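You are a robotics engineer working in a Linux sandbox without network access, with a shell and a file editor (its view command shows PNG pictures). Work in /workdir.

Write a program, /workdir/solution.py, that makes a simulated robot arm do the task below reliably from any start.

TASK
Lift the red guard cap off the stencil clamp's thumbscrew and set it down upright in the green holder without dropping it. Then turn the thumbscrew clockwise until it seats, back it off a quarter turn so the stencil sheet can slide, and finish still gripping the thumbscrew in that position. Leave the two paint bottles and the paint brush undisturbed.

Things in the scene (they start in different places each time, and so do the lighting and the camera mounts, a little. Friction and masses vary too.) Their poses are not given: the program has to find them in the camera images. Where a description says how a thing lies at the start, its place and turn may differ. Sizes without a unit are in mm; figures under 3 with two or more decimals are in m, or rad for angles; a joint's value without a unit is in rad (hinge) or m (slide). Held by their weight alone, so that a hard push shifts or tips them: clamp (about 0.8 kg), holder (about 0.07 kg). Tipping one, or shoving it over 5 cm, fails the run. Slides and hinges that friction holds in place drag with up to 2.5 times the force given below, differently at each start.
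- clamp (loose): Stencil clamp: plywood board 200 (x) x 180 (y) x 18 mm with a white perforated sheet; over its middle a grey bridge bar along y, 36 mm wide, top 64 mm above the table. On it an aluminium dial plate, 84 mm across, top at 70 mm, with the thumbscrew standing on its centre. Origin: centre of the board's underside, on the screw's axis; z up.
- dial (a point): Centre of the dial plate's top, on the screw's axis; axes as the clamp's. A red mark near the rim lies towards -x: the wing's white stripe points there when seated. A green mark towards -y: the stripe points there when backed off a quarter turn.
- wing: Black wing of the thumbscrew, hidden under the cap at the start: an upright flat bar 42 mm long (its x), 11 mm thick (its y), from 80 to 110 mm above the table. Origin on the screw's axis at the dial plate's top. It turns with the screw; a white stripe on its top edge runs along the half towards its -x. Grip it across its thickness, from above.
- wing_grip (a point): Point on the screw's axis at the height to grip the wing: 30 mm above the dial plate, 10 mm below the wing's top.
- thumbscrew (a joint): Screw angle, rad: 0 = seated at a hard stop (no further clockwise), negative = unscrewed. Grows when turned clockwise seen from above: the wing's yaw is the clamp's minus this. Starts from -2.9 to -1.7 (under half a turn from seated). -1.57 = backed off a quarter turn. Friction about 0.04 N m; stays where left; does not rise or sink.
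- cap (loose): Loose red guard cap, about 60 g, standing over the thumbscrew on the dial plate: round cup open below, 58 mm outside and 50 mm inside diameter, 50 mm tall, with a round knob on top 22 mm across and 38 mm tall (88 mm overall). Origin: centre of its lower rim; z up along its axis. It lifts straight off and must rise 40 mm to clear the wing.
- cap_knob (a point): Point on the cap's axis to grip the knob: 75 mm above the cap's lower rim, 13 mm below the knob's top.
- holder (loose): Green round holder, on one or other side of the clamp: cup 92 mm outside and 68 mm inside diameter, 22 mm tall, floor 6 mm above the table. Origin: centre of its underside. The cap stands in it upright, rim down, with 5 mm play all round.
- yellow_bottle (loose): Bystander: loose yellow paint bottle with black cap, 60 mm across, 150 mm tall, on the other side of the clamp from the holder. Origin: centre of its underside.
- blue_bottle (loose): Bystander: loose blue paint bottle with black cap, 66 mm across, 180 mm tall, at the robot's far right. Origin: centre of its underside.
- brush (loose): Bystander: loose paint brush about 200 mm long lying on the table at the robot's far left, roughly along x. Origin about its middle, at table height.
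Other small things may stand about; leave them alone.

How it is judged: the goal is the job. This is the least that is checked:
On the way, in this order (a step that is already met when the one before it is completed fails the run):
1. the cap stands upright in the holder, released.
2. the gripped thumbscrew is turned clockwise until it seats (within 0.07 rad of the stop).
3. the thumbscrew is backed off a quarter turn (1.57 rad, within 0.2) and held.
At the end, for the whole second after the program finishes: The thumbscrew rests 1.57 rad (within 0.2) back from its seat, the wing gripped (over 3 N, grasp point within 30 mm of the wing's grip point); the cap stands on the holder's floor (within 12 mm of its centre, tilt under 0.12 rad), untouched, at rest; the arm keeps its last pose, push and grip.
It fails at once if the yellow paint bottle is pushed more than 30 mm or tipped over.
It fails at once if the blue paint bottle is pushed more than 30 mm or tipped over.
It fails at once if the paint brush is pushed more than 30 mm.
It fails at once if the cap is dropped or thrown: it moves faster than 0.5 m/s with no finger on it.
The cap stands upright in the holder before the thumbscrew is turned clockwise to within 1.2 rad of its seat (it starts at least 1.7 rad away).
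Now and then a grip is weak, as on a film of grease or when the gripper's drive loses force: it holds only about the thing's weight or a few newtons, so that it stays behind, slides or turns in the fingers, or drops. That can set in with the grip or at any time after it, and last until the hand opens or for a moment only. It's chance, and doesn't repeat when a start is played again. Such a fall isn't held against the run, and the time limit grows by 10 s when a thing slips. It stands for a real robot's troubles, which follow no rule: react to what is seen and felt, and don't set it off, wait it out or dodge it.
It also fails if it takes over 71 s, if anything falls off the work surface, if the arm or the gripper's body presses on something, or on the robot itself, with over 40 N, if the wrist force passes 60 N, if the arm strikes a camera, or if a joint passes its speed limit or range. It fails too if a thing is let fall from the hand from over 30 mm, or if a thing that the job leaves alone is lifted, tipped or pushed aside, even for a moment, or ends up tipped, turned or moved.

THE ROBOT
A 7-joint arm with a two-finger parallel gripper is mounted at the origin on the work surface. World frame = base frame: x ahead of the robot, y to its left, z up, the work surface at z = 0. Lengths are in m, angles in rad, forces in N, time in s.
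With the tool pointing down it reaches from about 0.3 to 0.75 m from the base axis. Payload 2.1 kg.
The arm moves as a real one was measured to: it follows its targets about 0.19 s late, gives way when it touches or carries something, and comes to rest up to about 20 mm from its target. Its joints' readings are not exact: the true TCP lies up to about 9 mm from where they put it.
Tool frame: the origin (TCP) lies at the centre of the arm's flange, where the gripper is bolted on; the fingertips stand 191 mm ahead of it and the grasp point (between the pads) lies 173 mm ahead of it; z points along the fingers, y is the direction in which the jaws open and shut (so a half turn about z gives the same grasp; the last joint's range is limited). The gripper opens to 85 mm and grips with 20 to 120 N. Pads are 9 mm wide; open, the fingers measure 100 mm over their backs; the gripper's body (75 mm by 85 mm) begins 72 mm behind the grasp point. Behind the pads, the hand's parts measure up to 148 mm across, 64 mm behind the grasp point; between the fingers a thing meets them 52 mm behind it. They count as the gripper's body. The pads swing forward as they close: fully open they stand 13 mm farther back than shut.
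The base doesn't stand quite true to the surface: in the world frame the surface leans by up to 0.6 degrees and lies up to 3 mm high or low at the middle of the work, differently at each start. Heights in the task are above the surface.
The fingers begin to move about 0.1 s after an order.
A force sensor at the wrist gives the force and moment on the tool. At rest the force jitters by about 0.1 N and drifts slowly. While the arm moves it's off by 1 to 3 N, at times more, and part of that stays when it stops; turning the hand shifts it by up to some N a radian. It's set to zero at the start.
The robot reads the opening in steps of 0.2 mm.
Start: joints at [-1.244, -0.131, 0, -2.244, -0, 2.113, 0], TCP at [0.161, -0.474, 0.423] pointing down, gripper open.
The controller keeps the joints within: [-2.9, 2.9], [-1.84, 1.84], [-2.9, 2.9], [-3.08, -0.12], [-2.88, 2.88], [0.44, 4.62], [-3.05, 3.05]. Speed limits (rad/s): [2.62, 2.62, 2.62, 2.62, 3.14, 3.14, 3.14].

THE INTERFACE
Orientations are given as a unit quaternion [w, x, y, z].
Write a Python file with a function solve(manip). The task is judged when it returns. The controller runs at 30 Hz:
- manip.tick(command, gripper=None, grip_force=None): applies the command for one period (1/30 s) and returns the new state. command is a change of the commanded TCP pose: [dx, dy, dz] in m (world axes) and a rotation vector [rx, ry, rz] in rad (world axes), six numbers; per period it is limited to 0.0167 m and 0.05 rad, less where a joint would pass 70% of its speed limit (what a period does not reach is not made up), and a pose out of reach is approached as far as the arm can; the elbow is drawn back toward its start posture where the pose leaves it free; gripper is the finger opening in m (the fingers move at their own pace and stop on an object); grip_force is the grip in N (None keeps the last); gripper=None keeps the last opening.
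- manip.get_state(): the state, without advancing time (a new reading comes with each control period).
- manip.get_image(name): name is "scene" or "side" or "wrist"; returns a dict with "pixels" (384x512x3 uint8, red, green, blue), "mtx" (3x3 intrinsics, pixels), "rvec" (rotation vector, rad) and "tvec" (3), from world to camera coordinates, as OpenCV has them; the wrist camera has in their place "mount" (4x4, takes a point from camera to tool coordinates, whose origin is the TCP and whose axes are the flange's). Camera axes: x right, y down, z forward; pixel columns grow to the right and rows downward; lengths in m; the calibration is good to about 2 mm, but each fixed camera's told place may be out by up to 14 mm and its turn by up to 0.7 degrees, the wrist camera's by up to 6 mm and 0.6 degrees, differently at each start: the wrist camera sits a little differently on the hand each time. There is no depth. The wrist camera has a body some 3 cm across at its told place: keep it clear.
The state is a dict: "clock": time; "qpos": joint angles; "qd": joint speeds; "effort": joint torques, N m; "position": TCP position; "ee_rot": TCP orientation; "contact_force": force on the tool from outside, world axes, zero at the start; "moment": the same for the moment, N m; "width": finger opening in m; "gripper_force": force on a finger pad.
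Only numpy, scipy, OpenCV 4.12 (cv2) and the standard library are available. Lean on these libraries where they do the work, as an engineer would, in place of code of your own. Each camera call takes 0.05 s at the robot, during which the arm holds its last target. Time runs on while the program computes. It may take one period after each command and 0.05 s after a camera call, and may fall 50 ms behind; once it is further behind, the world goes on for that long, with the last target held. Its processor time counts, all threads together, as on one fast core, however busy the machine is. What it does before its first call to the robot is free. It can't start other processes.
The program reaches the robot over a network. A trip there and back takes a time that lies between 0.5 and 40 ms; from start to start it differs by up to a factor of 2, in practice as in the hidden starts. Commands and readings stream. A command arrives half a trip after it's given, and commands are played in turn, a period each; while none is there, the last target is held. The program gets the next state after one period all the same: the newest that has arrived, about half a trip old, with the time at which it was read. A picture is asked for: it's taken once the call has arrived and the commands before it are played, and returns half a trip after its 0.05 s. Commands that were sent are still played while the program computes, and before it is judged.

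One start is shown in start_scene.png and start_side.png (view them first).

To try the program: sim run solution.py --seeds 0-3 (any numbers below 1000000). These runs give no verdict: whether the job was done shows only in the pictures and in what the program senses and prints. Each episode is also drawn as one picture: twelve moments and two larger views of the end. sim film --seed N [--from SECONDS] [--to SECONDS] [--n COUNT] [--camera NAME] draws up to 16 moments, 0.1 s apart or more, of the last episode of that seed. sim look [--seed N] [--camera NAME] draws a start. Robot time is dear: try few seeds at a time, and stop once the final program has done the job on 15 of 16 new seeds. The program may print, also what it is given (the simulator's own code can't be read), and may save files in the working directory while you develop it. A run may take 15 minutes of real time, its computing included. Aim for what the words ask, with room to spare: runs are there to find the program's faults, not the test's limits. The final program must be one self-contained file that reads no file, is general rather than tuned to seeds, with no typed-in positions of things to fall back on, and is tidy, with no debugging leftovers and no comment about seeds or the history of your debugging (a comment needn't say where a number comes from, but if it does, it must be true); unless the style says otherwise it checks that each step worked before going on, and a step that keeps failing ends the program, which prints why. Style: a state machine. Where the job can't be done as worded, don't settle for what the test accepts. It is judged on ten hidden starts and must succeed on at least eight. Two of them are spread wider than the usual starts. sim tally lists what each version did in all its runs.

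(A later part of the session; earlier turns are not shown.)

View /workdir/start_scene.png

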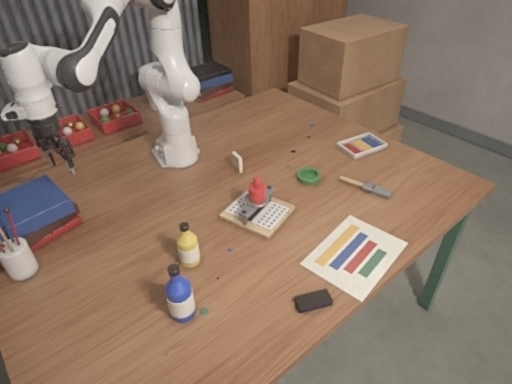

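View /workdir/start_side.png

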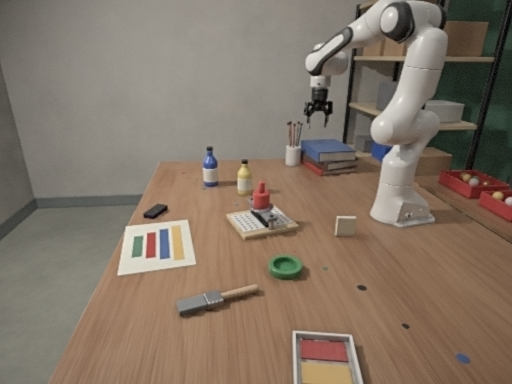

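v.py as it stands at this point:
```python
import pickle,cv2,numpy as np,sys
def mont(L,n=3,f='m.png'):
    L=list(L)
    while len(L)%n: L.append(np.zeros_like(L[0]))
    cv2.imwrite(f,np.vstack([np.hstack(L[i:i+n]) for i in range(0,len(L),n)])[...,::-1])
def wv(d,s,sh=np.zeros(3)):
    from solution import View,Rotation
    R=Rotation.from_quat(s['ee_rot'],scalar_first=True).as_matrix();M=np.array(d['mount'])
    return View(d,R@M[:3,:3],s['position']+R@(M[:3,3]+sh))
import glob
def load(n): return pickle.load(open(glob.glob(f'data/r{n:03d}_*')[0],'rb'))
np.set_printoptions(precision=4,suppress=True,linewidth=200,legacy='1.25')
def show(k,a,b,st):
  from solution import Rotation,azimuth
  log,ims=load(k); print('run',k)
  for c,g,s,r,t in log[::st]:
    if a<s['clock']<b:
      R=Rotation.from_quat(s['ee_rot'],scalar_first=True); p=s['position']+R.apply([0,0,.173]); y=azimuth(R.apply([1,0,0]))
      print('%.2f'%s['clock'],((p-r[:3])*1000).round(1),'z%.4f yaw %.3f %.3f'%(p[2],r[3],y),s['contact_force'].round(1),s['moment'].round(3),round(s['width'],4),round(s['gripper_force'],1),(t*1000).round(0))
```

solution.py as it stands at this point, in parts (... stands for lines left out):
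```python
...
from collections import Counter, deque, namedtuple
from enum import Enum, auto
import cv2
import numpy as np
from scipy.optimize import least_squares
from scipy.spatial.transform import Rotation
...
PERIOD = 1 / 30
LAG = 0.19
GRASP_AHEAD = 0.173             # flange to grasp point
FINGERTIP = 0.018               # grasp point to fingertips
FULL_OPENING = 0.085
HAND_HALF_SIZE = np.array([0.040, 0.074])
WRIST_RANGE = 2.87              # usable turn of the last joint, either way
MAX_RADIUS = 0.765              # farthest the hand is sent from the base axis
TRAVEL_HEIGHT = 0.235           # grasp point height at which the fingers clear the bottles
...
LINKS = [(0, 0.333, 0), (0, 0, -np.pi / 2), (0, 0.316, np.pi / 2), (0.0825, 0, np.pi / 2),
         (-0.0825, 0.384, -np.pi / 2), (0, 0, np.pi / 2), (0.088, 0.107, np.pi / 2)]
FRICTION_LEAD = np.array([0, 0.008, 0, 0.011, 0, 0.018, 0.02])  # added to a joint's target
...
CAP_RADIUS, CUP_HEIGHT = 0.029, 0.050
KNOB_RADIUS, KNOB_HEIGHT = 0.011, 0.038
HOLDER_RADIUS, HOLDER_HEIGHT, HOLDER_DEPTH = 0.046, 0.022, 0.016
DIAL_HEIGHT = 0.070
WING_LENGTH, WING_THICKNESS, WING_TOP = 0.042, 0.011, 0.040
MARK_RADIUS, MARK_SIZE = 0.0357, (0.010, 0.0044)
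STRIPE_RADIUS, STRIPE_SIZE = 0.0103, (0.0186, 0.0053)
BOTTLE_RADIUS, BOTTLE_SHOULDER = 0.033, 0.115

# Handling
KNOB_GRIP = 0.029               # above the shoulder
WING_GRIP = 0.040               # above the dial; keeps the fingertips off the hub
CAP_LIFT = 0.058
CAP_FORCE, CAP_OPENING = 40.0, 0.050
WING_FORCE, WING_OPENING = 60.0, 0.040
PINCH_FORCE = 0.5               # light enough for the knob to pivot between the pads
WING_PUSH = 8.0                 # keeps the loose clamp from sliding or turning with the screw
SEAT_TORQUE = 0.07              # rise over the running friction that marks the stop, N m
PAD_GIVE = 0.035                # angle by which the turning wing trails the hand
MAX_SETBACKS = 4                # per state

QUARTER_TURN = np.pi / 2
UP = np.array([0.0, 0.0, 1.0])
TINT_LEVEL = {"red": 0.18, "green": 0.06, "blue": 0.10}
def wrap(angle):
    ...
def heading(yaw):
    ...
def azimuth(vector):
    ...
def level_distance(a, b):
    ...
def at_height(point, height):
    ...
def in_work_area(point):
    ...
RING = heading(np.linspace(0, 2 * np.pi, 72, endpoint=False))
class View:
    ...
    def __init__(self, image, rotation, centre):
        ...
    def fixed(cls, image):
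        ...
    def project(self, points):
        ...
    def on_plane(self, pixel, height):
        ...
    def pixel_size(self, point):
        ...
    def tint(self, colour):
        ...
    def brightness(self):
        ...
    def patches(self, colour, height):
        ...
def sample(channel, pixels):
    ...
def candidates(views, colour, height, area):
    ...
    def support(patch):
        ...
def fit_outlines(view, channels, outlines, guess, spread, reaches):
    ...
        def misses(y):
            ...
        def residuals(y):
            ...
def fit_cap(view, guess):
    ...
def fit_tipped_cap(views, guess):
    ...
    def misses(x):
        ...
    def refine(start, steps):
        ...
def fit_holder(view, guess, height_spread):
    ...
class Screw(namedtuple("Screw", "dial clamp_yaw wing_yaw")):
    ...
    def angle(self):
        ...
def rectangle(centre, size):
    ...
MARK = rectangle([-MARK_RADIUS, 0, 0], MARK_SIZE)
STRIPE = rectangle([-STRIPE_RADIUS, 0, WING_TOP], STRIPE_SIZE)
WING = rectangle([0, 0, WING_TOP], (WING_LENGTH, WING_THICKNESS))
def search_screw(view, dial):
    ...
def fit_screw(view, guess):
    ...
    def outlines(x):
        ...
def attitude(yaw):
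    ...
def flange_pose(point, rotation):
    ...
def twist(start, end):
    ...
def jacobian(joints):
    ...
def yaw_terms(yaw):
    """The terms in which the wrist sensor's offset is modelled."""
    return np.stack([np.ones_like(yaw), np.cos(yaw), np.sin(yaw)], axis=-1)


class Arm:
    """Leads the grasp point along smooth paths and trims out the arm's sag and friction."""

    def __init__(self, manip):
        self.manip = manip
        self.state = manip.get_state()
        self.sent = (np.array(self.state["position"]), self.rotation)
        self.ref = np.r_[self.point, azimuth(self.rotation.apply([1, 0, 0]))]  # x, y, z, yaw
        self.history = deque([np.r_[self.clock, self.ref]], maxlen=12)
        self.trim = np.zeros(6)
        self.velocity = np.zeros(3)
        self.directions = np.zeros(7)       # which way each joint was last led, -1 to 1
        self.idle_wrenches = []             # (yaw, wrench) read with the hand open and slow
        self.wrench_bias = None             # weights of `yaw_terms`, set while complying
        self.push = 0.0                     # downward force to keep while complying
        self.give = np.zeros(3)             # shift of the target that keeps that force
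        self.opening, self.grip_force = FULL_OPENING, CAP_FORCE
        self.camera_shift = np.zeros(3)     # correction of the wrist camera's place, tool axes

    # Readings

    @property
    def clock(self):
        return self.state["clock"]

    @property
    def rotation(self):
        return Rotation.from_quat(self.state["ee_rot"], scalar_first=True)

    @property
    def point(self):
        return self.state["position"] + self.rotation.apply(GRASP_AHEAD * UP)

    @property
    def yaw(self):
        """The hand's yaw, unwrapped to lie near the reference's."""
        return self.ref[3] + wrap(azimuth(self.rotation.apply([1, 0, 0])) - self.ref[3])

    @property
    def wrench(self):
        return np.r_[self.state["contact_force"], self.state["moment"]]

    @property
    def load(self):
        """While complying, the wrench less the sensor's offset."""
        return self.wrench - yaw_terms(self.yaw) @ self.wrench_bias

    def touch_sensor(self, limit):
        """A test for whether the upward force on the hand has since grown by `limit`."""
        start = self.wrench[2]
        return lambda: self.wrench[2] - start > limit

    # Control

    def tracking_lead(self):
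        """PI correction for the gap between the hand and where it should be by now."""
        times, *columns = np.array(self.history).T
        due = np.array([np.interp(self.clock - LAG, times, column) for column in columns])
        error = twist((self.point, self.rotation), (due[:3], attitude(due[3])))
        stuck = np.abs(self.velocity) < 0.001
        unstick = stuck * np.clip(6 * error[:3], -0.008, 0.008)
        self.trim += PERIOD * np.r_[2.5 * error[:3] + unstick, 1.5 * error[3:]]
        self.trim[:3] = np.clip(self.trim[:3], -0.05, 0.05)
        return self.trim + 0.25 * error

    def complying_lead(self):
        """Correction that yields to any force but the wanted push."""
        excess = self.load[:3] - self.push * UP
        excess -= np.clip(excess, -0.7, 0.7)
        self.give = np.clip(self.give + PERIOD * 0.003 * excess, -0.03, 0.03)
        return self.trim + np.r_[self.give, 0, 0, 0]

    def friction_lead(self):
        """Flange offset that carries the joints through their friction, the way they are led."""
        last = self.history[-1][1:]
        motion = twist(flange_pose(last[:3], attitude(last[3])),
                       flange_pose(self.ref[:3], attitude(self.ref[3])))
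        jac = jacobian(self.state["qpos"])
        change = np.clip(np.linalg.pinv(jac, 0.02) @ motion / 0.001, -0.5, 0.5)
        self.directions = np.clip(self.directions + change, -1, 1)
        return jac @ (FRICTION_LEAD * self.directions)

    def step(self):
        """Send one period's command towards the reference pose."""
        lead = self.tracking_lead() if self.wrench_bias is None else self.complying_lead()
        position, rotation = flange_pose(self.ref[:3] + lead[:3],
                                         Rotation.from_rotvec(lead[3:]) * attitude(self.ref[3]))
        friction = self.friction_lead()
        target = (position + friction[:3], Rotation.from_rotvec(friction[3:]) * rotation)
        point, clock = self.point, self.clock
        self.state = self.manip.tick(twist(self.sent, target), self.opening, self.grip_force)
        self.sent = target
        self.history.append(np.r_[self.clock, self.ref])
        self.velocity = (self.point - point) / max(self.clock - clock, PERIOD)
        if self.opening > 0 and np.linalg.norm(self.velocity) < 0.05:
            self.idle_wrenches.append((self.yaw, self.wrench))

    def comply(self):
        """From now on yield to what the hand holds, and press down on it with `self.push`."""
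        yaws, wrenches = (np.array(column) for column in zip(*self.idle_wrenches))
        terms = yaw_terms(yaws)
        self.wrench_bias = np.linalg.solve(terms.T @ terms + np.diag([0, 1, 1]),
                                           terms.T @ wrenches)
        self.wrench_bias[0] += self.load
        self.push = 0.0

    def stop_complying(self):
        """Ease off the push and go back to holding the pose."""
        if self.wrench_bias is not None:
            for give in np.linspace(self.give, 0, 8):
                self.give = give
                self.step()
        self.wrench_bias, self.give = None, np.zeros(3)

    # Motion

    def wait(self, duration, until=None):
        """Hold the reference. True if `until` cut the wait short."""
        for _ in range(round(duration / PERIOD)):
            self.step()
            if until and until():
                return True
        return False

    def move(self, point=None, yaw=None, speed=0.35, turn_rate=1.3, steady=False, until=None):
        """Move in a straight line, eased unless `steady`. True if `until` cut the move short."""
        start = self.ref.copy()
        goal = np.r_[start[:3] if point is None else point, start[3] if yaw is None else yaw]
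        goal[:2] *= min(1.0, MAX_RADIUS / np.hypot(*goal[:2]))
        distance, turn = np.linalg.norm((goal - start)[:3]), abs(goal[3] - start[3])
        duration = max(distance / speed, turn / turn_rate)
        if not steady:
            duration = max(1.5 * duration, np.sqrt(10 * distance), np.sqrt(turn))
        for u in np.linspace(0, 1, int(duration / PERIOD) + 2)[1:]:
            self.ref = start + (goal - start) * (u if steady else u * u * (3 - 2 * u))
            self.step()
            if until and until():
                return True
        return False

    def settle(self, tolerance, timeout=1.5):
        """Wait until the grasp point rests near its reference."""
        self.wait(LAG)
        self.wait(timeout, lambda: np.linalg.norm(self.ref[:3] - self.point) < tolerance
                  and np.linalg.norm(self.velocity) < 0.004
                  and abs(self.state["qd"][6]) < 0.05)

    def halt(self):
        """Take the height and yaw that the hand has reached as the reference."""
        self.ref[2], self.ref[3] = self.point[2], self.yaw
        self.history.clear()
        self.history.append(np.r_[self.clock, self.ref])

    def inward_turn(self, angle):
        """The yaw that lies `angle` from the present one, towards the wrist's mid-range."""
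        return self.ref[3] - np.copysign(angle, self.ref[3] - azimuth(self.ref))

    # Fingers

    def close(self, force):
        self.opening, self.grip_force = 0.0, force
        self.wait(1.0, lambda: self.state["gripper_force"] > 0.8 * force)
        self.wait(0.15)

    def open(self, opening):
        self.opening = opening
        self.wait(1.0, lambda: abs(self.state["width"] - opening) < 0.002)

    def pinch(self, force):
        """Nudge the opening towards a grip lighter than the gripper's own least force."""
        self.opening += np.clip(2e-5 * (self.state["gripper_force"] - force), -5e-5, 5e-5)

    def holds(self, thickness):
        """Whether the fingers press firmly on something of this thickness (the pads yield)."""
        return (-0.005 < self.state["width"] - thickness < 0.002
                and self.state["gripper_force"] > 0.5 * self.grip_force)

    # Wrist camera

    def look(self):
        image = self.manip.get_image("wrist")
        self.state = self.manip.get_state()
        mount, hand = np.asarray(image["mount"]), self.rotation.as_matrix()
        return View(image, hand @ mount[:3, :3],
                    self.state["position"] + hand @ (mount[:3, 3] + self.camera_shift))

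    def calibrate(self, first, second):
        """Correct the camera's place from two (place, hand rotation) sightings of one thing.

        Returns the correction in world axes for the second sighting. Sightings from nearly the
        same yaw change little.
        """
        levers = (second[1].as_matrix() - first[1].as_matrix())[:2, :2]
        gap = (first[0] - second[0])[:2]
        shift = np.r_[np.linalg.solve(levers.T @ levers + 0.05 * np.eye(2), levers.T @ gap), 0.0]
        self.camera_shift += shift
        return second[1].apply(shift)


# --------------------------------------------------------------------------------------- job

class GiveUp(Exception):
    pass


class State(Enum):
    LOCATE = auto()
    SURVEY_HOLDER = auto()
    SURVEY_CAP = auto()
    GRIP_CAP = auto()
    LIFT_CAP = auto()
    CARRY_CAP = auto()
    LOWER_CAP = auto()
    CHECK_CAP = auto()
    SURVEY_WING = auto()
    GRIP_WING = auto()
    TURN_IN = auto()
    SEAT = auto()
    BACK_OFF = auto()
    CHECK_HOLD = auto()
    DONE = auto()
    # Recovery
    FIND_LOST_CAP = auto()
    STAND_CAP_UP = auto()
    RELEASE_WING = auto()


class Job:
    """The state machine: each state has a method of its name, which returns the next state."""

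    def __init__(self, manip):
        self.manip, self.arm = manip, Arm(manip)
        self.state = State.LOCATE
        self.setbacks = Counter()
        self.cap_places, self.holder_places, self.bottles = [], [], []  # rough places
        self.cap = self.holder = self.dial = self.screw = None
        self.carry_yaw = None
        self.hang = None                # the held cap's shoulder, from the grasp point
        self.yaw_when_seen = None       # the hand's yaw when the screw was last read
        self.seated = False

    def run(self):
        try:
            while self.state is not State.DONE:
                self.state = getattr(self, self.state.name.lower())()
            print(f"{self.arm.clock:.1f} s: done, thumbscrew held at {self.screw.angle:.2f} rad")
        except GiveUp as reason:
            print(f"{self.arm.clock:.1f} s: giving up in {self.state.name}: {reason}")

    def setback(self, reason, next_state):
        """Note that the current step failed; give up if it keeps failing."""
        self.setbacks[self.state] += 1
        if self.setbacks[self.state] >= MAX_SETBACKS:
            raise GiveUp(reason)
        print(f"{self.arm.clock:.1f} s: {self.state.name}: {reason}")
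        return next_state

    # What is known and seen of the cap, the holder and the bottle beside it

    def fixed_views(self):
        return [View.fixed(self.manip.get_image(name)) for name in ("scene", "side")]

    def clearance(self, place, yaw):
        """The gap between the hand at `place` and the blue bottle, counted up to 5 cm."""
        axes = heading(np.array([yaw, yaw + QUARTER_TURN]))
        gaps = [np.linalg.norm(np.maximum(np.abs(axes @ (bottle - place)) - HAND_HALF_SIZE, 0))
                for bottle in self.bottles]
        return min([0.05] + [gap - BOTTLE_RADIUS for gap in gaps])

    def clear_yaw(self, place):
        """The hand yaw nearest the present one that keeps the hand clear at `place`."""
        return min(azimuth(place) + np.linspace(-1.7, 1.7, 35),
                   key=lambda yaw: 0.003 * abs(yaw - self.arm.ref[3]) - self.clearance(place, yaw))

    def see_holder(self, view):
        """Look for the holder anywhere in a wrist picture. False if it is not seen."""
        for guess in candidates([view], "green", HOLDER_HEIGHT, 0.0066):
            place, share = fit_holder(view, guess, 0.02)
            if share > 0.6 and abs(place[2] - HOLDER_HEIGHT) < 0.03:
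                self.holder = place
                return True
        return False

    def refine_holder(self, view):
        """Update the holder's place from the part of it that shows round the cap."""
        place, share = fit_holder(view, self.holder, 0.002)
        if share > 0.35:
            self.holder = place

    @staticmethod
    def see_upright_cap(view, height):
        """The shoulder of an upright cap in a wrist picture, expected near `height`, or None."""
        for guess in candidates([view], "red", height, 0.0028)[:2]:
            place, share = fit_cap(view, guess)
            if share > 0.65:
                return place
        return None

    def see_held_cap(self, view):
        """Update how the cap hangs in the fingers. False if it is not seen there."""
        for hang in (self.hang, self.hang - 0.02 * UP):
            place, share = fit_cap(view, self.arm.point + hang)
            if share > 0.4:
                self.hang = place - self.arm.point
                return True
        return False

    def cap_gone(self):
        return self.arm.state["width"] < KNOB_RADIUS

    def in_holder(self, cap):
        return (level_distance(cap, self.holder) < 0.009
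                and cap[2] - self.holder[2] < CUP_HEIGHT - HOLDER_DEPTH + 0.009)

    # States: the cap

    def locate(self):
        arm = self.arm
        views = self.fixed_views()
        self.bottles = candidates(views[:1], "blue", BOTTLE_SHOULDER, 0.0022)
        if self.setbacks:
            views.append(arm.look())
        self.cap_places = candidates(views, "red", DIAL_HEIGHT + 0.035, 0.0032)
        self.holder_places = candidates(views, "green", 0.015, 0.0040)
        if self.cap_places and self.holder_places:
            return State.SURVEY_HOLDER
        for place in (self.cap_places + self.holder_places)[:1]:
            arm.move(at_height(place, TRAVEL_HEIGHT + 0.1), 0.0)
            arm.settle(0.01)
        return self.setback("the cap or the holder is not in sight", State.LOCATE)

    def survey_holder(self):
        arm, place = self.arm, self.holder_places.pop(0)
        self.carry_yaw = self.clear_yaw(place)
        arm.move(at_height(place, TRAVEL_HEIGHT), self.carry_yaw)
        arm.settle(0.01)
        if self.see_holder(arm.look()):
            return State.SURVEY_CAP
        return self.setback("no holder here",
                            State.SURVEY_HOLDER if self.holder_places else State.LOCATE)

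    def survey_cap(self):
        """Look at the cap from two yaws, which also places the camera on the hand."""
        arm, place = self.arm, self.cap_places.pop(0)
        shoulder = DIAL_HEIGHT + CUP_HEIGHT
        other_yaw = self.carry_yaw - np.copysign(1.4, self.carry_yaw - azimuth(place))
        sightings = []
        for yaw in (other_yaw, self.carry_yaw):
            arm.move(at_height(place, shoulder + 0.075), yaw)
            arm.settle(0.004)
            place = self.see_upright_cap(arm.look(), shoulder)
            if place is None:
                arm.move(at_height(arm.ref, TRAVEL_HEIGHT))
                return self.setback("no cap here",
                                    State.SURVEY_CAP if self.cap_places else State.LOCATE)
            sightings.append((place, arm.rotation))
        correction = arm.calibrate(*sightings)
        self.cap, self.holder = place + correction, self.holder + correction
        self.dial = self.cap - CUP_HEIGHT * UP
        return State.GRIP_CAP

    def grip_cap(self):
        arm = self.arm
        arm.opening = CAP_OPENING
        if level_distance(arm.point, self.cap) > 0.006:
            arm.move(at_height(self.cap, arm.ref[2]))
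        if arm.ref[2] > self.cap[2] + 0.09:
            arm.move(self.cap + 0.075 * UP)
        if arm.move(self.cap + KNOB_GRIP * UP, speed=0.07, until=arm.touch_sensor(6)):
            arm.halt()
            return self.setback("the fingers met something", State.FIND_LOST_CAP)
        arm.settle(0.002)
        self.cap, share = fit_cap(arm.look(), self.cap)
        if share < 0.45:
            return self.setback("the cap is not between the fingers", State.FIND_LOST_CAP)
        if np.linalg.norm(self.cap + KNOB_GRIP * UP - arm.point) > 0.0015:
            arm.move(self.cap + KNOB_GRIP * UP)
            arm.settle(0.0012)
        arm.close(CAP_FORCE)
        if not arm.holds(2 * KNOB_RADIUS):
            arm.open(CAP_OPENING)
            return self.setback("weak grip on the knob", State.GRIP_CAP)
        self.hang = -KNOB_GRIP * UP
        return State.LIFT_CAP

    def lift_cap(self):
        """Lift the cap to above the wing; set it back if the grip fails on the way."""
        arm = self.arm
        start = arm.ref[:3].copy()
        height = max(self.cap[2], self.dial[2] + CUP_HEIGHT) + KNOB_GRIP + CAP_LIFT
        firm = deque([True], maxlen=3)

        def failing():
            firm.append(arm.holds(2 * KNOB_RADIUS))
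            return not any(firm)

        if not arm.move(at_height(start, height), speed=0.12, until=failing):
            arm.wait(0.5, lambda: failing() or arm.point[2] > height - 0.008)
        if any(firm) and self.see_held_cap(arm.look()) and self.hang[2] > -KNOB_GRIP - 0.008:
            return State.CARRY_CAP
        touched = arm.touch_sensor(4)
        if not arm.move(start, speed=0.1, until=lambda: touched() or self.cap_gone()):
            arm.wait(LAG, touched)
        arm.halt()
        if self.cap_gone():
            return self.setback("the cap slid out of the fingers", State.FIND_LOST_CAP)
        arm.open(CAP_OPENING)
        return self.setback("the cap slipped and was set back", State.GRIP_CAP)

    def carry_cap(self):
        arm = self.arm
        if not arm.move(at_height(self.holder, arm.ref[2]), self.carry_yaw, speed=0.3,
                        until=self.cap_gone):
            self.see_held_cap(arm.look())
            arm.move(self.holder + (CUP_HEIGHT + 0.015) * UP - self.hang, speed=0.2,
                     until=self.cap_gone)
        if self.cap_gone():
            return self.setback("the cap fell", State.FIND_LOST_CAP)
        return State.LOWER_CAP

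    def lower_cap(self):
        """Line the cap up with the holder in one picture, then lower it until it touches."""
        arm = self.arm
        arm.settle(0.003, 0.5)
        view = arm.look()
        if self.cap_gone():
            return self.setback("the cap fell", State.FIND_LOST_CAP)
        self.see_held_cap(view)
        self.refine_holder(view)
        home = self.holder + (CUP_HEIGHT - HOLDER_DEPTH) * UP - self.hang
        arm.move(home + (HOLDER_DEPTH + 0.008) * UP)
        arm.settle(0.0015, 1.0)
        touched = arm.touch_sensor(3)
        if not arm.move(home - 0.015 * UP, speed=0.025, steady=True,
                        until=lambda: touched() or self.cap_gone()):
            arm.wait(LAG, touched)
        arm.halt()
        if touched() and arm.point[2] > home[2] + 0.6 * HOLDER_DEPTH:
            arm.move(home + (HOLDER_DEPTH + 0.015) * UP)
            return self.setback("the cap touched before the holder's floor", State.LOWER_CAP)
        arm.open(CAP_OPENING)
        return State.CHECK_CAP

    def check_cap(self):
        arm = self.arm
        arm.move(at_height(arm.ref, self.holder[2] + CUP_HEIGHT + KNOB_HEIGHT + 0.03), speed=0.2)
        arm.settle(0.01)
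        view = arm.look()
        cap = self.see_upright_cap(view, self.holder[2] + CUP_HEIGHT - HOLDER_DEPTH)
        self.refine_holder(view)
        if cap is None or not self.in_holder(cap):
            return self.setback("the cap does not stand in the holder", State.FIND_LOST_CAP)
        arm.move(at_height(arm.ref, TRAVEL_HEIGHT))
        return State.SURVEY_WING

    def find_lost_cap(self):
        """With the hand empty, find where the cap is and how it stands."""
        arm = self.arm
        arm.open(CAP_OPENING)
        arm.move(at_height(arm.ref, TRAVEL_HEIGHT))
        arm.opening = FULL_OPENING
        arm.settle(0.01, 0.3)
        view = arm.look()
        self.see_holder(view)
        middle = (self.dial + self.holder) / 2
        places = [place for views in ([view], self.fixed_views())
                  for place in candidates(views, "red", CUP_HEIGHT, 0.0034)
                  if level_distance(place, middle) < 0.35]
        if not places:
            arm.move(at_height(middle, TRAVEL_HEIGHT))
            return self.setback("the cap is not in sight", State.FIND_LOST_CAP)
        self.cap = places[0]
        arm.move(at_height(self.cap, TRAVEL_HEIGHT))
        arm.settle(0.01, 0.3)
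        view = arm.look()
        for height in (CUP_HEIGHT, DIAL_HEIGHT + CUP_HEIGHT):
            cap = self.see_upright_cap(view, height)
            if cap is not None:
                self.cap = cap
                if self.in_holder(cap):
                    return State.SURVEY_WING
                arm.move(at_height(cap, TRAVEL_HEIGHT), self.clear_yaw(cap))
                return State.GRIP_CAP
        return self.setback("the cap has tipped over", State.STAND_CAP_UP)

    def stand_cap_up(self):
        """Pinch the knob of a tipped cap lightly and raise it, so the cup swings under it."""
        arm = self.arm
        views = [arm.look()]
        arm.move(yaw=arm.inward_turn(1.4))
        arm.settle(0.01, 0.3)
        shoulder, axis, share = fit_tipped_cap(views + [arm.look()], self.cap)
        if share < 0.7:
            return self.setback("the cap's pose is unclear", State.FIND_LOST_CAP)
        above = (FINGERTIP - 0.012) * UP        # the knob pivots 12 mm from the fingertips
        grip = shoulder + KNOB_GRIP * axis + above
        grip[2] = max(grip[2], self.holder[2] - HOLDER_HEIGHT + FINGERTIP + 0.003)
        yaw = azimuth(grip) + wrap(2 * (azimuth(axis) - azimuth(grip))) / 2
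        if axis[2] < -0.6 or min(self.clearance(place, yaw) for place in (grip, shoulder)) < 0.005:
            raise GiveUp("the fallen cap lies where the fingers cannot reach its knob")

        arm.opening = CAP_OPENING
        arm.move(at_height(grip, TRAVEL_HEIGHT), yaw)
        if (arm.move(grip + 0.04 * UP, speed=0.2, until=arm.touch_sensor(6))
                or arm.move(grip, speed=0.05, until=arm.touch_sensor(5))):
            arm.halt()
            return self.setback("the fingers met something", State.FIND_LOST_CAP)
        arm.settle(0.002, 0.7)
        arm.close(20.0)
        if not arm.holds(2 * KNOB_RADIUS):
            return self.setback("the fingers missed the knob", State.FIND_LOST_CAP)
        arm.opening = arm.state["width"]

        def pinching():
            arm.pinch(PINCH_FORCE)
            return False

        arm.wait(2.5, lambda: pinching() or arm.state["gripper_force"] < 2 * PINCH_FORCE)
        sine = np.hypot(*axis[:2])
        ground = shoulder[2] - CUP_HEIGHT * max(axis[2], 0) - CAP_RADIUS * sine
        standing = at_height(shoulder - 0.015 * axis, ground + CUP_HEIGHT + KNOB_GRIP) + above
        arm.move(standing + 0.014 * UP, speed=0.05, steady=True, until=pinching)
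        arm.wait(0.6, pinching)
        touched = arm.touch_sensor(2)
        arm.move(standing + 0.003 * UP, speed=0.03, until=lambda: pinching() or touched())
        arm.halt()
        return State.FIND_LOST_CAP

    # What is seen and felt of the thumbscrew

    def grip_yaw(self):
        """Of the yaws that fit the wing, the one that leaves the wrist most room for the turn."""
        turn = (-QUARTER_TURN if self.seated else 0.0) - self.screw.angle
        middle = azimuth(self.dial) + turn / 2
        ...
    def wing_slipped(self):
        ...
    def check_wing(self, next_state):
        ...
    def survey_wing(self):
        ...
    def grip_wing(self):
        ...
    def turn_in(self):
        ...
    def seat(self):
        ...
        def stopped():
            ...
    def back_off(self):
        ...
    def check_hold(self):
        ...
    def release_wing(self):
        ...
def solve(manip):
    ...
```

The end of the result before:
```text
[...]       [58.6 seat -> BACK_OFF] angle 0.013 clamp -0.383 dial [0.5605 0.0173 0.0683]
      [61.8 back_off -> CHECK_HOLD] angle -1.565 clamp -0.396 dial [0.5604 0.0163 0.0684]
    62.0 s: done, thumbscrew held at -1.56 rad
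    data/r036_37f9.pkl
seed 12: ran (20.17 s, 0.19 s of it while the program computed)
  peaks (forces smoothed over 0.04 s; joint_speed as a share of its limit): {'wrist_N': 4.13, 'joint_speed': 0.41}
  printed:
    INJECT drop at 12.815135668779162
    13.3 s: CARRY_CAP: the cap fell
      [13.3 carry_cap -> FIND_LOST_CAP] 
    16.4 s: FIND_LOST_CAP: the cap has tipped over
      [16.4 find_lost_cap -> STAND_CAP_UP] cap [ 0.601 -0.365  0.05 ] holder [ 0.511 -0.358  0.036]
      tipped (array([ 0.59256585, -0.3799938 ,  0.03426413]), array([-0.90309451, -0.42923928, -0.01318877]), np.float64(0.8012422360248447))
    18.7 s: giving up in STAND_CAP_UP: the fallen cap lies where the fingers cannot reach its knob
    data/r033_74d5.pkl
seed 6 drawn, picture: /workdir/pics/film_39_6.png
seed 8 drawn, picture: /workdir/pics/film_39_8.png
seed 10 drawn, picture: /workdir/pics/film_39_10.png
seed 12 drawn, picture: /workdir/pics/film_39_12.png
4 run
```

```bash
cd /workdir; python3 -c "
from v import *
show(34,22.8,26.3,3);show(35,23.2,26.5,4);show(36,22.5,26,5)
"; sim film --seed 6 --from 23.6 --to 26.6 --n 16 --camera wrist
```

View /workdir/pics/part_2_6.png

```text
run 34
22.82 [-0.2  0.2  0.1] z0.0426 yaw 0.936 0.938 [-5.6 -4.4  0.4] [-0.2    0.264 -0.23 ] 0.0213 8.3 [  9.  -5.   6. -24.  -8.   7.]
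22.93 [-0.3  0.1  0. ] z0.0425 yaw 0.936 0.937 [-5.7 -4.3  0.3] [-0.197  0.271 -0.219] 0.0214 6.6 [ 10.  -5.   6. -24.  -8.   7.]
23.02 [-0.3  0.  -0. ] z0.0424 yaw 0.936 0.937 [-5.7 -4.5  0.4] [-0.202  0.279 -0.218] 0.0216 5.1 [ 10.  -5.   6. -23.  -8.   7.]
23.12 [-0.4  0.  -0.1] z0.0424 yaw 0.936 0.937 [-5.5 -4.4  0.1] [-0.199  0.265 -0.219] 0.0217 3.7 [ 10.  -5.   6. -23.  -8.   7.]
23.23 [-0.4  0.  -0.1] z0.0423 yaw 0.936 0.937 [-5.6 -4.4  0.5] [-0.194  0.274 -0.227] 0.0219 2.5 [ 10.  -5.   6. -23.  -8.   7.]
23.32 [-0.4  0.1 -0.1] z0.0423 yaw 0.936 0.937 [-5.6 -4.5  0.4] [-0.207  0.267 -0.223] 0.022 1.6 [ 11.  -5.   6. -23.  -8.   7.]
23.43 [-0.3  0.  -0.1] z0.0424 yaw 0.936 0.937 [-5.7 -4.5  0.2] [-0.214  0.27  -0.226] 0.022 1.0 [ 11.  -5.   6. -22.  -8.   6.]
23.52 [-1.5 -1.6 -2.7] z0.0424 yaw 0.936 0.937 [-5.7 -4.4  0.2] [-0.198  0.266 -0.226] 0.0222 0.8 [ 11.  -5.   6. -22.  -8.   6.]
23.62 [-1.6 -4.1 -5.6] z0.0435 yaw 0.936 0.938 [-5.9 -4.9 -1. ] [-0.157  0.347 -0.222] 0.0222 0.8 [ 11.  -5.   6. -22.  -8.   6.]
23.73 [ 3.3 -7.2 -5. ] z0.0480 yaw 0.936 0.938 [-6.1 -5.3 -0.5] [-0.161  0.271 -0.221] 0.0222 0.7 [ 10.  -5.   6. -21.  -7.   6.]
23.82 [ 7.7 -8.9 -4.1] z0.0529 yaw 0.936 0.938 [-5.5 -4.1 -0. ] [-0.159  0.234 -0.226] 0.0222 0.6 [  8.  -4.   5. -20.  -5.   6.]
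23.93 [ 8.5 -8.9 -4.7] z0.0563 yaw 0.936 0.938 [-5.  -4.4 -0. ] [-0.181  0.237 -0.229] 0.0222 0.4 [  5.  -3.   4. -18.  -2.   5.]
24.02 [ 6.8 -8.1 -6.2] z0.0588 yaw 0.936 0.938 [-4.6 -4.2 -0.7] [-0.168  0.281 -0.216] 0.0222 0.2 [  2.  -2.   4. -17.   0.   5.]
24.12 [ 5.1 -7.4 -7.1] z0.0618 yaw 0.936 0.938 [-4.8 -4.9 -0. ] [-0.142  0.266 -0.221] 0.0222 0.0 [ -0.  -1.   3. -16.   2.   5.]
24.23 [ 3.6 -7.  -7.2] z0.0657 yaw 0.936 0.938 [-5.9 -4.8 -0.3] [-0.145  0.254 -0.217] 0.0222 0.0 [ -3.  -0.   3. -15.   4.   5.]
24.32 [ 2.2 -6.8 -6.7] z0.0702 yaw 0.936 0.938 [-5.4 -4.6  0.5] [-0.141  0.251 -0.214] 0.0222 0.0 [ -4.   0.   3. -14.   5.   4.]
24.43 [ 0.8 -6.6 -6.3] z0.0746 yaw 0.936 0.937 [-5.5 -4.4 -0.4] [-0.157  0.248 -0.225] 0.022 0.0 [ -6.   1.   3. -14.   7.   4.]
24.52 [-0.5 -6.4 -6.1] z0.0788 yaw 0.936 0.937 [-5.5 -4.6 -0.1] [-0.145  0.25  -0.218] 0.022 0.0 [ -6.   2.   2. -13.   8.   4.]
24.62 [-1.9 -5.9 -6.3] z0.0825 yaw 0.936 0.937 [-5.5 -3.7  0.3] [-0.15   0.252 -0.212] 0.022 0.0 [ -7.   2.   2. -12.   8.   4.]
24.73 [-3.3 -5.3 -6.9] z0.0859 yaw 0.936 0.937 [-6.  -4.5  0.3] [-0.15   0.247 -0.225] 0.022 0.0 [ -7.   2.   2. -12.   9.   4.]
24.82 [-4.6 -4.9 -7.5] z0.0892 yaw 0.936 0.937 [-5.7 -4.5  0.2] [-0.163  0.251 -0.229] 0.022 0.0 [ -7.   2.   2. -11.  10.   4.]
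24.93 [-5.9 -4.4 -8.1] z0.0927 yaw 0.936 0.937 [-4.9 -4.6 -0.2] [-0.149  0.25  -0.215] 0.0219 0.0 [ -7.   3.   2. -10.  10.   4.]
25.02 [-5.3 -2.7 -5.5] z0.0966 yaw 0.936 0.937 [-5.3 -4.5 -0.4] [-0.144  0.251 -0.222] 0.0219 0.0 [ -6.   2.   2. -10.  11.   4.]
25.12 [-3.5 -0.7 -1.5] z0.1005 yaw 0.936 0.937 [-4.7 -3.8  0.6] [-0.139  0.231 -0.223] 0.0219 0.0 [-5.  2.  2. -9. 11.  4.]
25.23 [-2.   0.2  0.8] z0.1029 yaw 0.936 0.938 [-5.1 -4.2  0.3] [-0.139  0.235 -0.222] 0.0219 0.0 [-5.  2.  2. -9. 11.  3.]
25.32 [-1.5  0.3  1.7] z0.1038 yaw 0.936 0.938 [-5.5 -4.5  0.3] [-0.154  0.246 -0.22 ] 0.0219 0.0 [-4.  2.  2. -8. 12.  3.]
25.43 [-1.6  0.2  1.7] z0.1038 yaw 0.936 0.937 [-5.4 -4.1  0. ] [-0.152  0.255 -0.22 ] 0.0217 0.0 [-3.  2.  1. -7. 12.  3.]
25.52 [-1.7  0.3  1.7] z0.1038 yaw 0.936 0.938 [-5.3 -4.4 -0.1] [-0.155  0.251 -0.223] 0.0217 0.0 [-3.  2. -0. -7. 12.  3.]
25.62 [-1.7  0.3  2.1] z0.1038 yaw 0.936 0.937 [-5.3 -4.2 -0. ] [-0.148  0.237 -0.211] 0.0217 0.0 [-2.  2. -1. -6. 13.  3.]
25.73 [-1.8  0.3  3.9] z0.1037 yaw 0.936 0.938 [-5.3 -4.1  0.1] [-0.152  0.227 -0.225] 0.0217 0.0 [-2.  2. -1. -6. 13.  3.]
25.82 [-2.4  0.5  4.9] z0.1020 yaw 0.936 0.937 [-4.6 -4.4  0.5] [-0.159  0.224 -0.209] 0.0217 0.0 [-1.  2. -2. -5. 13.  2.]
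25.93 [-4.5  1.1  2.4] z0.0966 yaw 0.936 0.938 [-5.3 -4.8 -0.1] [-0.158  0.225 -0.218] 0.0216 0.0 [-0.  1. -2. -5. 12.  2.]
26.02 [-6.8  1.8 -2.2] z0.0898 yaw 0.936 0.938 [-5.5 -4.4  0.4] [-0.154  0.236 -0.215] 0.0216 0.0 [ 1.  1. -1. -5. 10.  2.]
26.12 [-7.1  1.9 -6.2] z0.0849 yaw 0.936 0.938 [-5.4 -4.5 -0.3] [-0.169  0.218 -0.213] 0.0216 0.0 [ 3.  1.  1. -6.  7.  2.]
26.23 [-6.4  1.7 -1.8] z0.0831 yaw 0.938 0.938 [-5.3 -4.1  0.2] [-0.16   0.242 -0.217] 0.0216 0.0 [ 5.  0.  1. -6.  4.  2.]
run 35
23.21 [ 0.   0.2 -0. ] z0.0308 yaw -1.453 -1.456 [-0.8  0.8  0.6] [-0.029 -0.057  0.021] 0.0213 8.2 [ 4. -1.  2. -8. -4. 19.]
23.34 [ 0.   0.2 -0. ] z0.0308 yaw -1.453 -1.456 [-0.7  0.8  0.5] [-0.009 -0.07   0.016] 0.0214 5.6 [ 4. -1.  2. -8. -3. 19.]
23.48 [-0.   0.1 -0. ] z0.0307 yaw -1.453 -1.456 [-0.6  1.1  0.5] [-0.011 -0.074  0.024] 0.0217 3.3 [ 4. -1.  2. -7. -3. 20.]
23.61 [-0.   0.1 -0. ] z0.0307 yaw -1.453 -1.456 [-0.7  0.8  0.4] [-0.001 -0.076  0.017] 0.0219 1.5 [ 4. -1.  2. -7. -3. 20.]
23.74 [-0.2  1.9 -2.7] z0.0308 yaw -1.453 -1.456 [-0.7  1.   0.5] [ 0.003 -0.06   0.021] 0.022 0.7 [ 4. -1.  2. -7. -2. 21.]
23.88 [ 1.2  5.1 -7. ] z0.0319 yaw -1.453 -1.453 [-1.3  0.3 -0.8] [0.022 0.02  0.014] 0.022 0.0 [ 3. -1.  2. -6. -2. 21.]
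24.01 [ 5.7  6.5 -8.5] z0.0359 yaw -1.453 -1.440 [-1.2  0.2 -0.2] [ 0.025 -0.029  0.006] 0.022 0.3 [ 2. -1.  2. -6. -0. 20.]
24.14 [ 6.4  6.3 -9.2] z0.0407 yaw -1.453 -1.438 [-0.9  0.7 -0.2] [ 0.037 -0.029  0.019] 0.022 0.3 [ 0. -2.  3. -5.  2. 17.]
24.27 [ 4.8  5.5 -8.8] z0.0465 yaw -1.453 -1.439 [-0.6  0.8 -0.2] [ 0.028 -0.018  0.017] 0.022 0.1 [-2. -2.  3. -3.  4. 14.]
24.41 [ 2.8  4.9 -7.8] z0.0529 yaw -1.453 -1.440 [-1.1  1.2 -0.1] [ 0.012 -0.029  0.02 ] 0.022 0.0 [-4. -2.  3. -1.  5. 11.]
24.54 [ 1.1  4.3 -6.8] z0.0593 yaw -1.453 -1.442 [-0.9  0.7 -0. ] [ 0.008 -0.019  0.012] 0.0219 0.0 [-5. -2.  3.  1.  6.  9.]
24.68 [-0.3  4.2 -6.6] z0.0650 yaw -1.453 -1.443 [-0.5  0.8 -0.2] [ 0.006 -0.019  0.025] 0.0219 0.0 [-5. -2.  3.  3.  7.  7.]
24.81 [-1.   4.3 -7. ] z0.0701 yaw -1.453 -1.444 [-1.3  0.7 -0.1] [ 0.016 -0.013  0.022] 0.0219 0.0 [-5. -1.  2.  5.  8.  5.]
24.94 [-1.2  4.5 -7.5] z0.0750 yaw -1.453 -1.445 [-0.9  1.1  0.2] [ 0.047 -0.036  0.013] 0.0217 0.0 [-5. -1.  2.  6.  8.  3.]
25.07 [-1.   4.5 -7.8] z0.0801 yaw -1.453 -1.446 [-0.3  1.4 -0.5] [ 0.02  -0.031  0.019] 0.0217 0.0 [-5. -1.  2.  8.  8.  1.]
25.21 [-0.8  4.2 -7.8] z0.0856 yaw -1.453 -1.446 [-1.2  0.9 -0.1] [ 0.008 -0.034  0.014] 0.0217 0.0 [-5. -0.  2. 10.  8. -0.]
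25.34 [-0.7  2.  -5. ] z0.0912 yaw -1.453 -1.447 [-0.1  0.8 -0.3] [ 0.007 -0.031  0.02 ] 0.0217 0.0 [-5. -0.  2. 12.  8. -2.]
25.48 [-0.3 -0.9 -0.2] z0.0959 yaw -1.453 -1.448 [-0.6  1.3 -0.2] [-0.011 -0.028  0.028] 0.0216 0.0 [-5.  0.  2. 14.  8. -3.]
25.61 [-0.3 -1.4  1.4] z0.0975 yaw -1.453 -1.449 [-0.9  0.8  0.1] [-0.003 -0.03   0.024] 0.0216 0.0 [-4.  1.  2. 16.  8. -4.]
25.74 [-0.5 -1.1  1.3] z0.0974 yaw -1.453 -1.450 [-1.   0.8  0. ] [ 0.004 -0.032  0.019] 0.0216 0.0 [-4.  2.  1. 18.  7. -5.]
25.88 [-0.5 -0.9  1.3] z0.0974 yaw -1.453 -1.451 [-0.6  0.8 -0. ] [ 0.011 -0.032  0.022] 0.0216 0.0 [-4.  3. -0. 19.  7. -5.]
26.01 [-0.4 -0.8  2.8] z0.0974 yaw -1.453 -1.452 [-0.7  0.7  0.2] [ 0.003 -0.02   0.011] 0.0214 0.0 [-3.  3. -1. 20.  7. -6.]
26.14 [-0.9 -0.5  5.2] z0.0963 yaw -1.453 -1.452 [-0.7  1.1  0.7] [-0.005 -0.054  0.025] 0.0214 0.0 [-3.  4. -2. 21.  7. -6.]
26.27 [-4.5  0.7  2.2] z0.0896 yaw -1.453 -1.452 [-0.6  0.3  0.1] [-0.002 -0.038  0.029] 0.0214 0.0 [-2.  4. -2. 21.  6. -6.]
26.41 [-7.4  1.6 -3.6] z0.0816 yaw -1.453 -1.453 [-0.5  1.3 -0.2] [-0.    -0.039  0.022] 0.0214 0.0 [-0.  3. -0. 21.  2. -6.]
run 36
22.65 [0.1 0.1 0.1] z0.0326 yaw 1.073 1.071 [ 3.3 -2.3  1. ] [-0.026  0.036  0.079] 0.0213 9.2 [  6.  -0.   1.   9. -11. -17.]
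22.82 [ 0.   0.1 -0. ] z0.0325 yaw 1.073 1.071 [ 3.2 -2.2  0.8] [-0.008  0.03   0.075] 0.0214 5.9 [  6.  -0.   1.  10. -10. -17.]
22.98 [-0.   0.2 -0.1] z0.0325 yaw 1.073 1.071 [ 3.3 -2.   1. ] [0.017 0.039 0.081] 0.0217 2.9 [  6.  -0.   1.  10.  -9. -16.]
23.15 [ 0.3  1.  -1.7] z0.0322 yaw 1.073 1.070 [ 2.8 -1.9  0.7] [0.08  0.081 0.073] 0.0219 0.6 [  6.  -1.   1.  11.  -9. -16.]
23.32 [ 2.2  4.5 -8.9] z0.0319 yaw 1.073 1.069 [ 3.1 -2.1  0.9] [0.05  0.064 0.07 ] 0.0219 0.1 [  6.  -1.   2.  11.  -8. -15.]
23.48 [  1.8   5.6 -15.4] z0.0322 yaw 1.073 1.067 [ 3.1 -2.  -0.7] [0.046 0.138 0.075] 0.0219 0.4 [  7.  -1.   4.  11.  -9. -14.]
23.65 [  2.6   4.9 -15.8] z0.0386 yaw 1.073 1.068 [ 2.6 -2.6 -0.6] [0.012 0.148 0.061] 0.0219 0.5 [  7.  -1.   7.  11. -10. -12.]
23.82 [  4.7   4.3 -11. ] z0.0502 yaw 1.073 1.069 [ 2.3 -1.9 -0.7] [0.003 0.137 0.07 ] 0.0219 0.5 [  6.  -1.  10.  10. -12. -11.]
23.98 [ 6.6  4.4 -6.7] z0.0613 yaw 1.073 1.070 [ 3.  -1.8 -0.5] [-0.003  0.117  0.076] 0.0219 0.5 [  5.  -1.  11.  10. -13. -10.]
24.15 [ 6.   5.  -6.6] z0.0682 yaw 1.073 1.071 [ 3.1 -2.1 -0.3] [0.011 0.13  0.071] 0.0219 0.6 [  3.  -1.  10.   9. -14.  -9.]
24.32 [ 4.3  5.6 -8.3] z0.0734 yaw 1.073 1.072 [ 3.5 -2.6 -0.2] [-0.001  0.14   0.071] 0.0219 0.6 [  2.  -1.  10.   8. -15.  -9.]
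24.48 [ 3.3  5.8 -8.8] z0.0796 yaw 1.073 1.072 [ 2.3 -2.5 -0.5] [0.001 0.142 0.069] 0.0219 0.6 [  2.  -2.  10.   8. -15.  -9.]
24.65 [ 3.   5.5 -8.2] z0.0871 yaw 1.073 1.072 [ 3.5 -2.2 -0.5] [-0.017  0.142  0.072] 0.0219 0.8 [  1.  -2.  11.   7. -16.  -8.]
24.82 [ 1.2  2.2 -2.4] z0.0943 yaw 1.073 1.072 [ 3.  -2.4 -0.3] [-0.006  0.137  0.071] 0.0219 0.4 [  1.  -2.  11.   6. -17.  -8.]
24.98 [-0.1  0.3  1.4] z0.0981 yaw 1.073 1.071 [ 2.9 -2.1 -0.4] [0.004 0.131 0.073] 0.0219 0.4 [  1.  -3.  11.   5. -17.  -8.]
25.15 [-1.2  0.6  1.1] z0.0977 yaw 1.073 1.071 [ 2.9 -2.  -1.1] [0.02  0.131 0.071] 0.0219 0.5 [  1.  -3.  10.   4. -17.  -7.]
25.32 [-1.8  0.8  0.7] z0.0972 yaw 1.073 1.071 [ 2.8 -2.3 -0.8] [0.004 0.143 0.077] 0.0219 0.5 [  2.  -4.   9.   3. -17.  -7.]
25.48 [-1.9  0.8  3.7] z0.0972 yaw 1.073 1.072 [ 2.7 -2.3 -0.7] [0.011 0.134 0.076] 0.0219 0.5 [  4.  -5.   9.   2. -17.  -6.]
25.65 [-1.2  0.4  7.7] z0.0965 yaw 1.073 1.072 [ 2.8 -2.  -0.4] [0.014 0.13  0.072] 0.0219 0.5 [  5.  -5.   8.   1. -18.  -6.]
25.82 [-0.6 -0.2  6. ] z0.0917 yaw 1.073 1.072 [ 2.7 -2.  -0.1] [-0.004  0.13   0.067] 0.0219 0.5 [  5.  -5.   7.   0. -17.  -6.]
25.98 [-0.9 -0.3 -4.2] z0.0862 yaw 1.072 1.072 [ 2.8 -2.  -0.8] [-0.002  0.152  0.079] 0.0255 0.0 [  6.  -5.   7.  -1. -17.  -6.]
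picture: /workdir/pics/part_2_6.png
```

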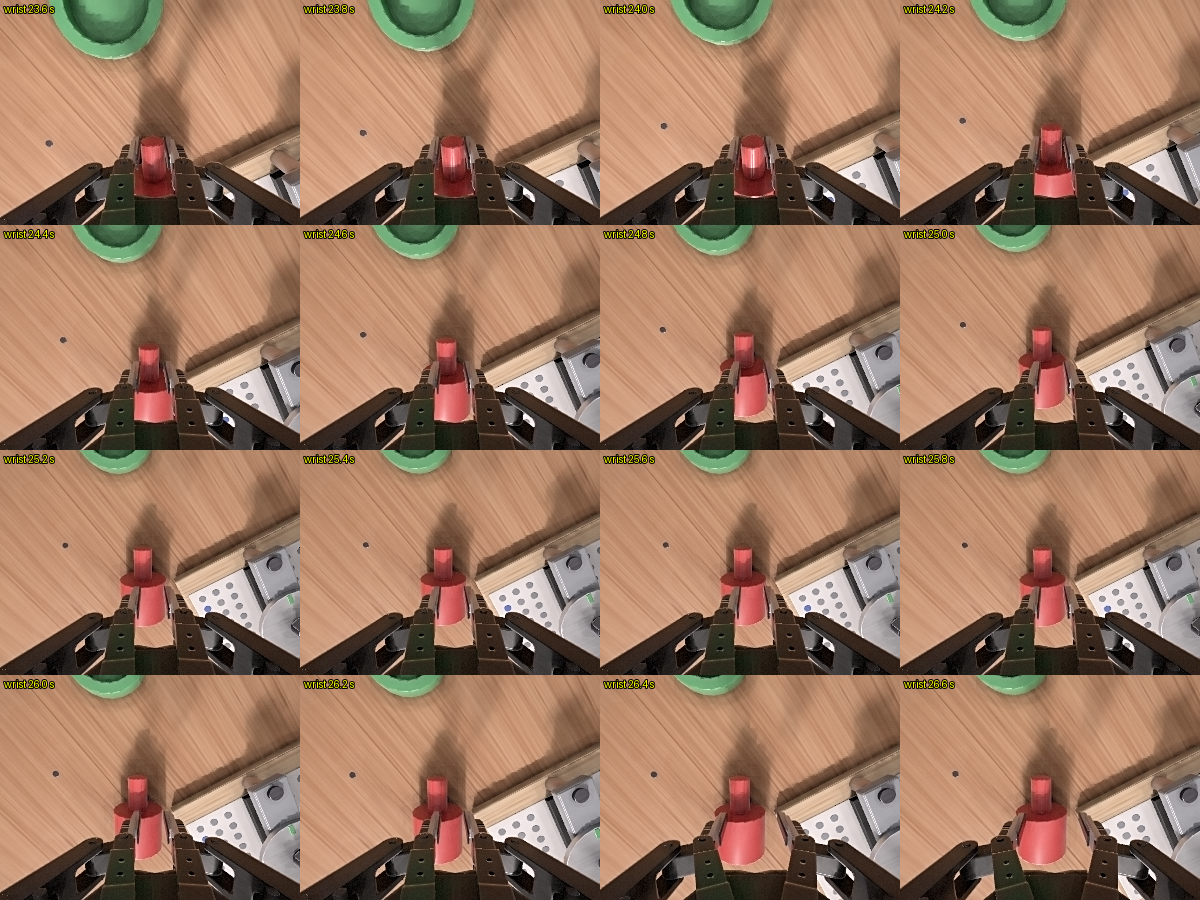

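```bash
cd /workdir; python3 - <<'E'
s=open('solution.py').read()
def rep(a,b,n=1):
    global s
    assert s.count(a)==n,(a,s.count(a)); s=s.replace(a,b)
def between(a,b,new):
    global s
    i=s.index(a); j=s.index(b,i) if b else len(s); s=s[:i]+new+s[j:]
between("PINCH_FORCE = 0.5 ","WING_PUSH =","PINCH_FORCES = (2.0, 0.55)      # raising a tipped cap's knob; letting the cup swing under it\n")
between("        above = (FINGERTIP","        grip[2] =","        grip = shoulder + (KNOB_GRIP - 0.004) * axis\n")
between("        arm.opening = arm.state[\"width\"]","    # What is seen and felt",'''        arm.opening = arm.state["width"]
        ground = shoulder[2] - CUP_HEIGHT * max(axis[2], 0) - CAP_RADIUS * np.hypot(*axis[:2])
        standing = at_height(shoulder - 0.010 * axis, ground + CUP_HEIGHT + KNOB_GRIP)

        def pinching():
            arm.pinch(np.interp(standing[2] - arm.point[2], (-0.025, 0.0), PINCH_FORCES))
            return False

        arm.wait(2.5, lambda: pinching() or arm.state["gripper_force"] < 2 * PINCH_FORCES[0])
        arm.move(standing + 0.012 * UP, speed=0.06, until=pinching)
        arm.wait(1.0, pinching)
        touched = arm.touch_sensor(2)
        arm.move(standing + 0.003 * UP, speed=0.03, until=lambda: pinching() or touched())
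        arm.halt()
        return State.FIND_LOST_CAP

''')
rep("np.interp(standing[2] - arm.point[2], (-0.025, 0.0), PINCH_FORCES)","np.interp(arm.point[2] - standing[2], (-0.025, 0.0), PINCH_FORCES)")
open('solution.py','w').write(s)
E
(cat solution.py inj.py trace.py.txt rec.py; echo "DROP=(0.2,1.8)") > dev.py; sim run dev.py --seeds 6,8,13
```

```text
seed 6: ran (61.98 s, 0.18 s of it while the program computed)
  peaks (forces smoothed over 0.04 s; joint_speed as a share of its limit): {'wrist_N': 9.12, 'joint_speed': 0.41}
  printed:
    INJECT drop at 12.27576317649243
    12.8 s: CARRY_CAP: the cap fell
      [12.8 carry_cap -> FIND_LOST_CAP] 
    15.9 s: FIND_LOST_CAP: the cap has tipped over
      [15.9 find_lost_cap -> STAND_CAP_UP] cap [ 0.556 -0.162  0.05 ] holder [ 0.49  -0.325  0.032]
      tipped (array([ 0.55639709, -0.1779374 ,  0.03482711]), array([-0.59177567, -0.80417569,  0.05570463]), np.float64(0.9647887323943662))
      [26.0 stand_cap_up -> FIND_LOST_CAP] 
      [28.9 find_lost_cap -> GRIP_CAP] cap [ 0.559 -0.173  0.059] holder [ 0.49  -0.325  0.032]
      [40.6 lower_cap -> CHECK_CAP] cap-holder [ 0.0007 -0.0001  0.0332]
      [53.3 grip_wing -> TURN_IN] angle -2.002 clamp -0.127 dial [ 0.4642 -0.0301  0.0764]
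      [56.0 turn_in -> SEAT] angle -0.094 clamp -0.105 dial [ 0.4637 -0.0289  0.0765]
      [57.2 seat -> BACK_OFF] angle 0.013 clamp -0.102 dial [ 0.4637 -0.0287  0.0765]
      [60.4 back_off -> CHECK_HOLD] angle -1.569 clamp -0.124 dial [ 0.4638 -0.0298  0.0766]
    60.6 s: done, thumbscrew held at -1.57 rad
    data/r037_eacb.pkl
seed 8: ran (70.32 s, 0.11 s of it while the program computed)
  peaks (forces smoothed over 0.04 s; joint_speed as a share of its limit): {'wrist_N': 8.68, 'joint_speed': 0.42}
  printed:
    INJECT drop at 11.754066194184636
    12.3 s: CARRY_CAP: the cap fell
      [12.3 carry_cap -> FIND_LOST_CAP] 
    15.0 s: FIND_LOST_CAP: the cap has tipped over
      [15.0 find_lost_cap -> STAND_CAP_UP] cap [ 0.525 -0.163  0.05 ] holder [ 0.531 -0.301  0.027]
      tipped (array([ 0.52608673, -0.15058875,  0.02610219]), array([-0.11698128,  0.99209812, -0.04535093]), np.float64(0.9631901840490797))
      [26.9 stand_cap_up -> FIND_LOST_CAP] 
      [29.6 find_lost_cap -> GRIP_CAP] cap [ 0.521 -0.161  0.055] holder [ 0.53  -0.3    0.029]
      [39.5 lower_cap -> CHECK_CAP] cap-holder [ 0.0004 -0.0002  0.03  ]
      [50.5 grip_wing -> TURN_IN] angle -2.878 clamp 0.377 dial [0.5525 0.0237 0.0715]
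    51.7 s: TURN_IN: the wrist needs a second grip
      [51.7 turn_in -> RELEASE_WING] angle -2.878 clamp 0.377 dial [0.5525 0.0237 0.0715]
      [52.4 release_wing -> SURVEY_WING] 
      [61.7 grip_wing -> TURN_IN] angle -2.146 clamp 0.351 dial [0.5523 0.0232 0.0717]
      [64.6 turn_in -> SEAT] angle -0.083 clamp 0.371 dial [0.5519 0.0236 0.0716]
      [65.6 seat -> BACK_OFF] angle 0.011 clamp 0.377 dial [0.5518 0.0237 0.0717]
      [68.8 back_off -> CHECK_HOLD] angle -1.612 clamp 0.358 dial [0.5523 0.0236 0.0717]
    69.0 s: done, thumbscrew held at -1.61 rad
    data/r039_9b8b.pkl
seed 13: ran (68.41 s, 0.14 s of it while the program computed)
  peaks (forces smoothed over 0.04 s; joint_speed as a share of its limit): {'wrist_N': 10.39, 'joint_speed': 0.52}
  printed:
    INJECT drop at 15.579039796866683
    16.1 s: CARRY_CAP: the cap fell
      [16.1 carry_cap -> FIND_LOST_CAP] 
    19.6 s: FIND_LOST_CAP: the cap has tipped over
      [19.6 find_lost_cap -> STAND_CAP_UP] cap [0.483 0.219 0.05 ] holder [0.616 0.352 0.029]
      tipped (array([0.46720669, 0.22568435, 0.02863953]), array([-0.50010834,  0.86479324,  0.04499226]), np.float64(0.9444444444444444))
      [30.6 stand_cap_up -> FIND_LOST_CAP] 
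      [33.5 find_lost_cap -> GRIP_CAP] cap [0.472 0.211 0.057] holder [0.617 0.357 0.023]
    43.8 s: LOWER_CAP: the cap touched before the holder's floor
      [43.8 lower_cap -> LOWER_CAP] cap-holder [0.003  0.0012 0.0614]
      [47.5 lower_cap -> CHECK_CAP] cap-holder [0.0012 0.0009 0.0342]
      [59.8 grip_wing -> TURN_IN] angle -2.034 clamp -0.268 dial [0.6012 0.0791 0.0728]
      [62.6 turn_in -> SEAT] angle -0.140 clamp -0.252 dial [0.6014 0.0794 0.0728]
      [63.8 seat -> BACK_OFF] angle -0.006 clamp -0.252 dial [0.6015 0.0791 0.0728]
      [66.9 back_off -> CHECK_HOLD] angle -1.569 clamp -0.264 dial [0.6008 0.0795 0.0728]
    67.1 s: done, thumbscrew held at -1.57 rad
    data/r038_e877.pkl
seed 6 drawn, picture: /workdir/pics/film_42_6.png
seed 8 drawn, picture: /workdir/pics/film_42_8.png
seed 13 drawn, picture: /workdir/pics/film_42_13.png
3 run
```

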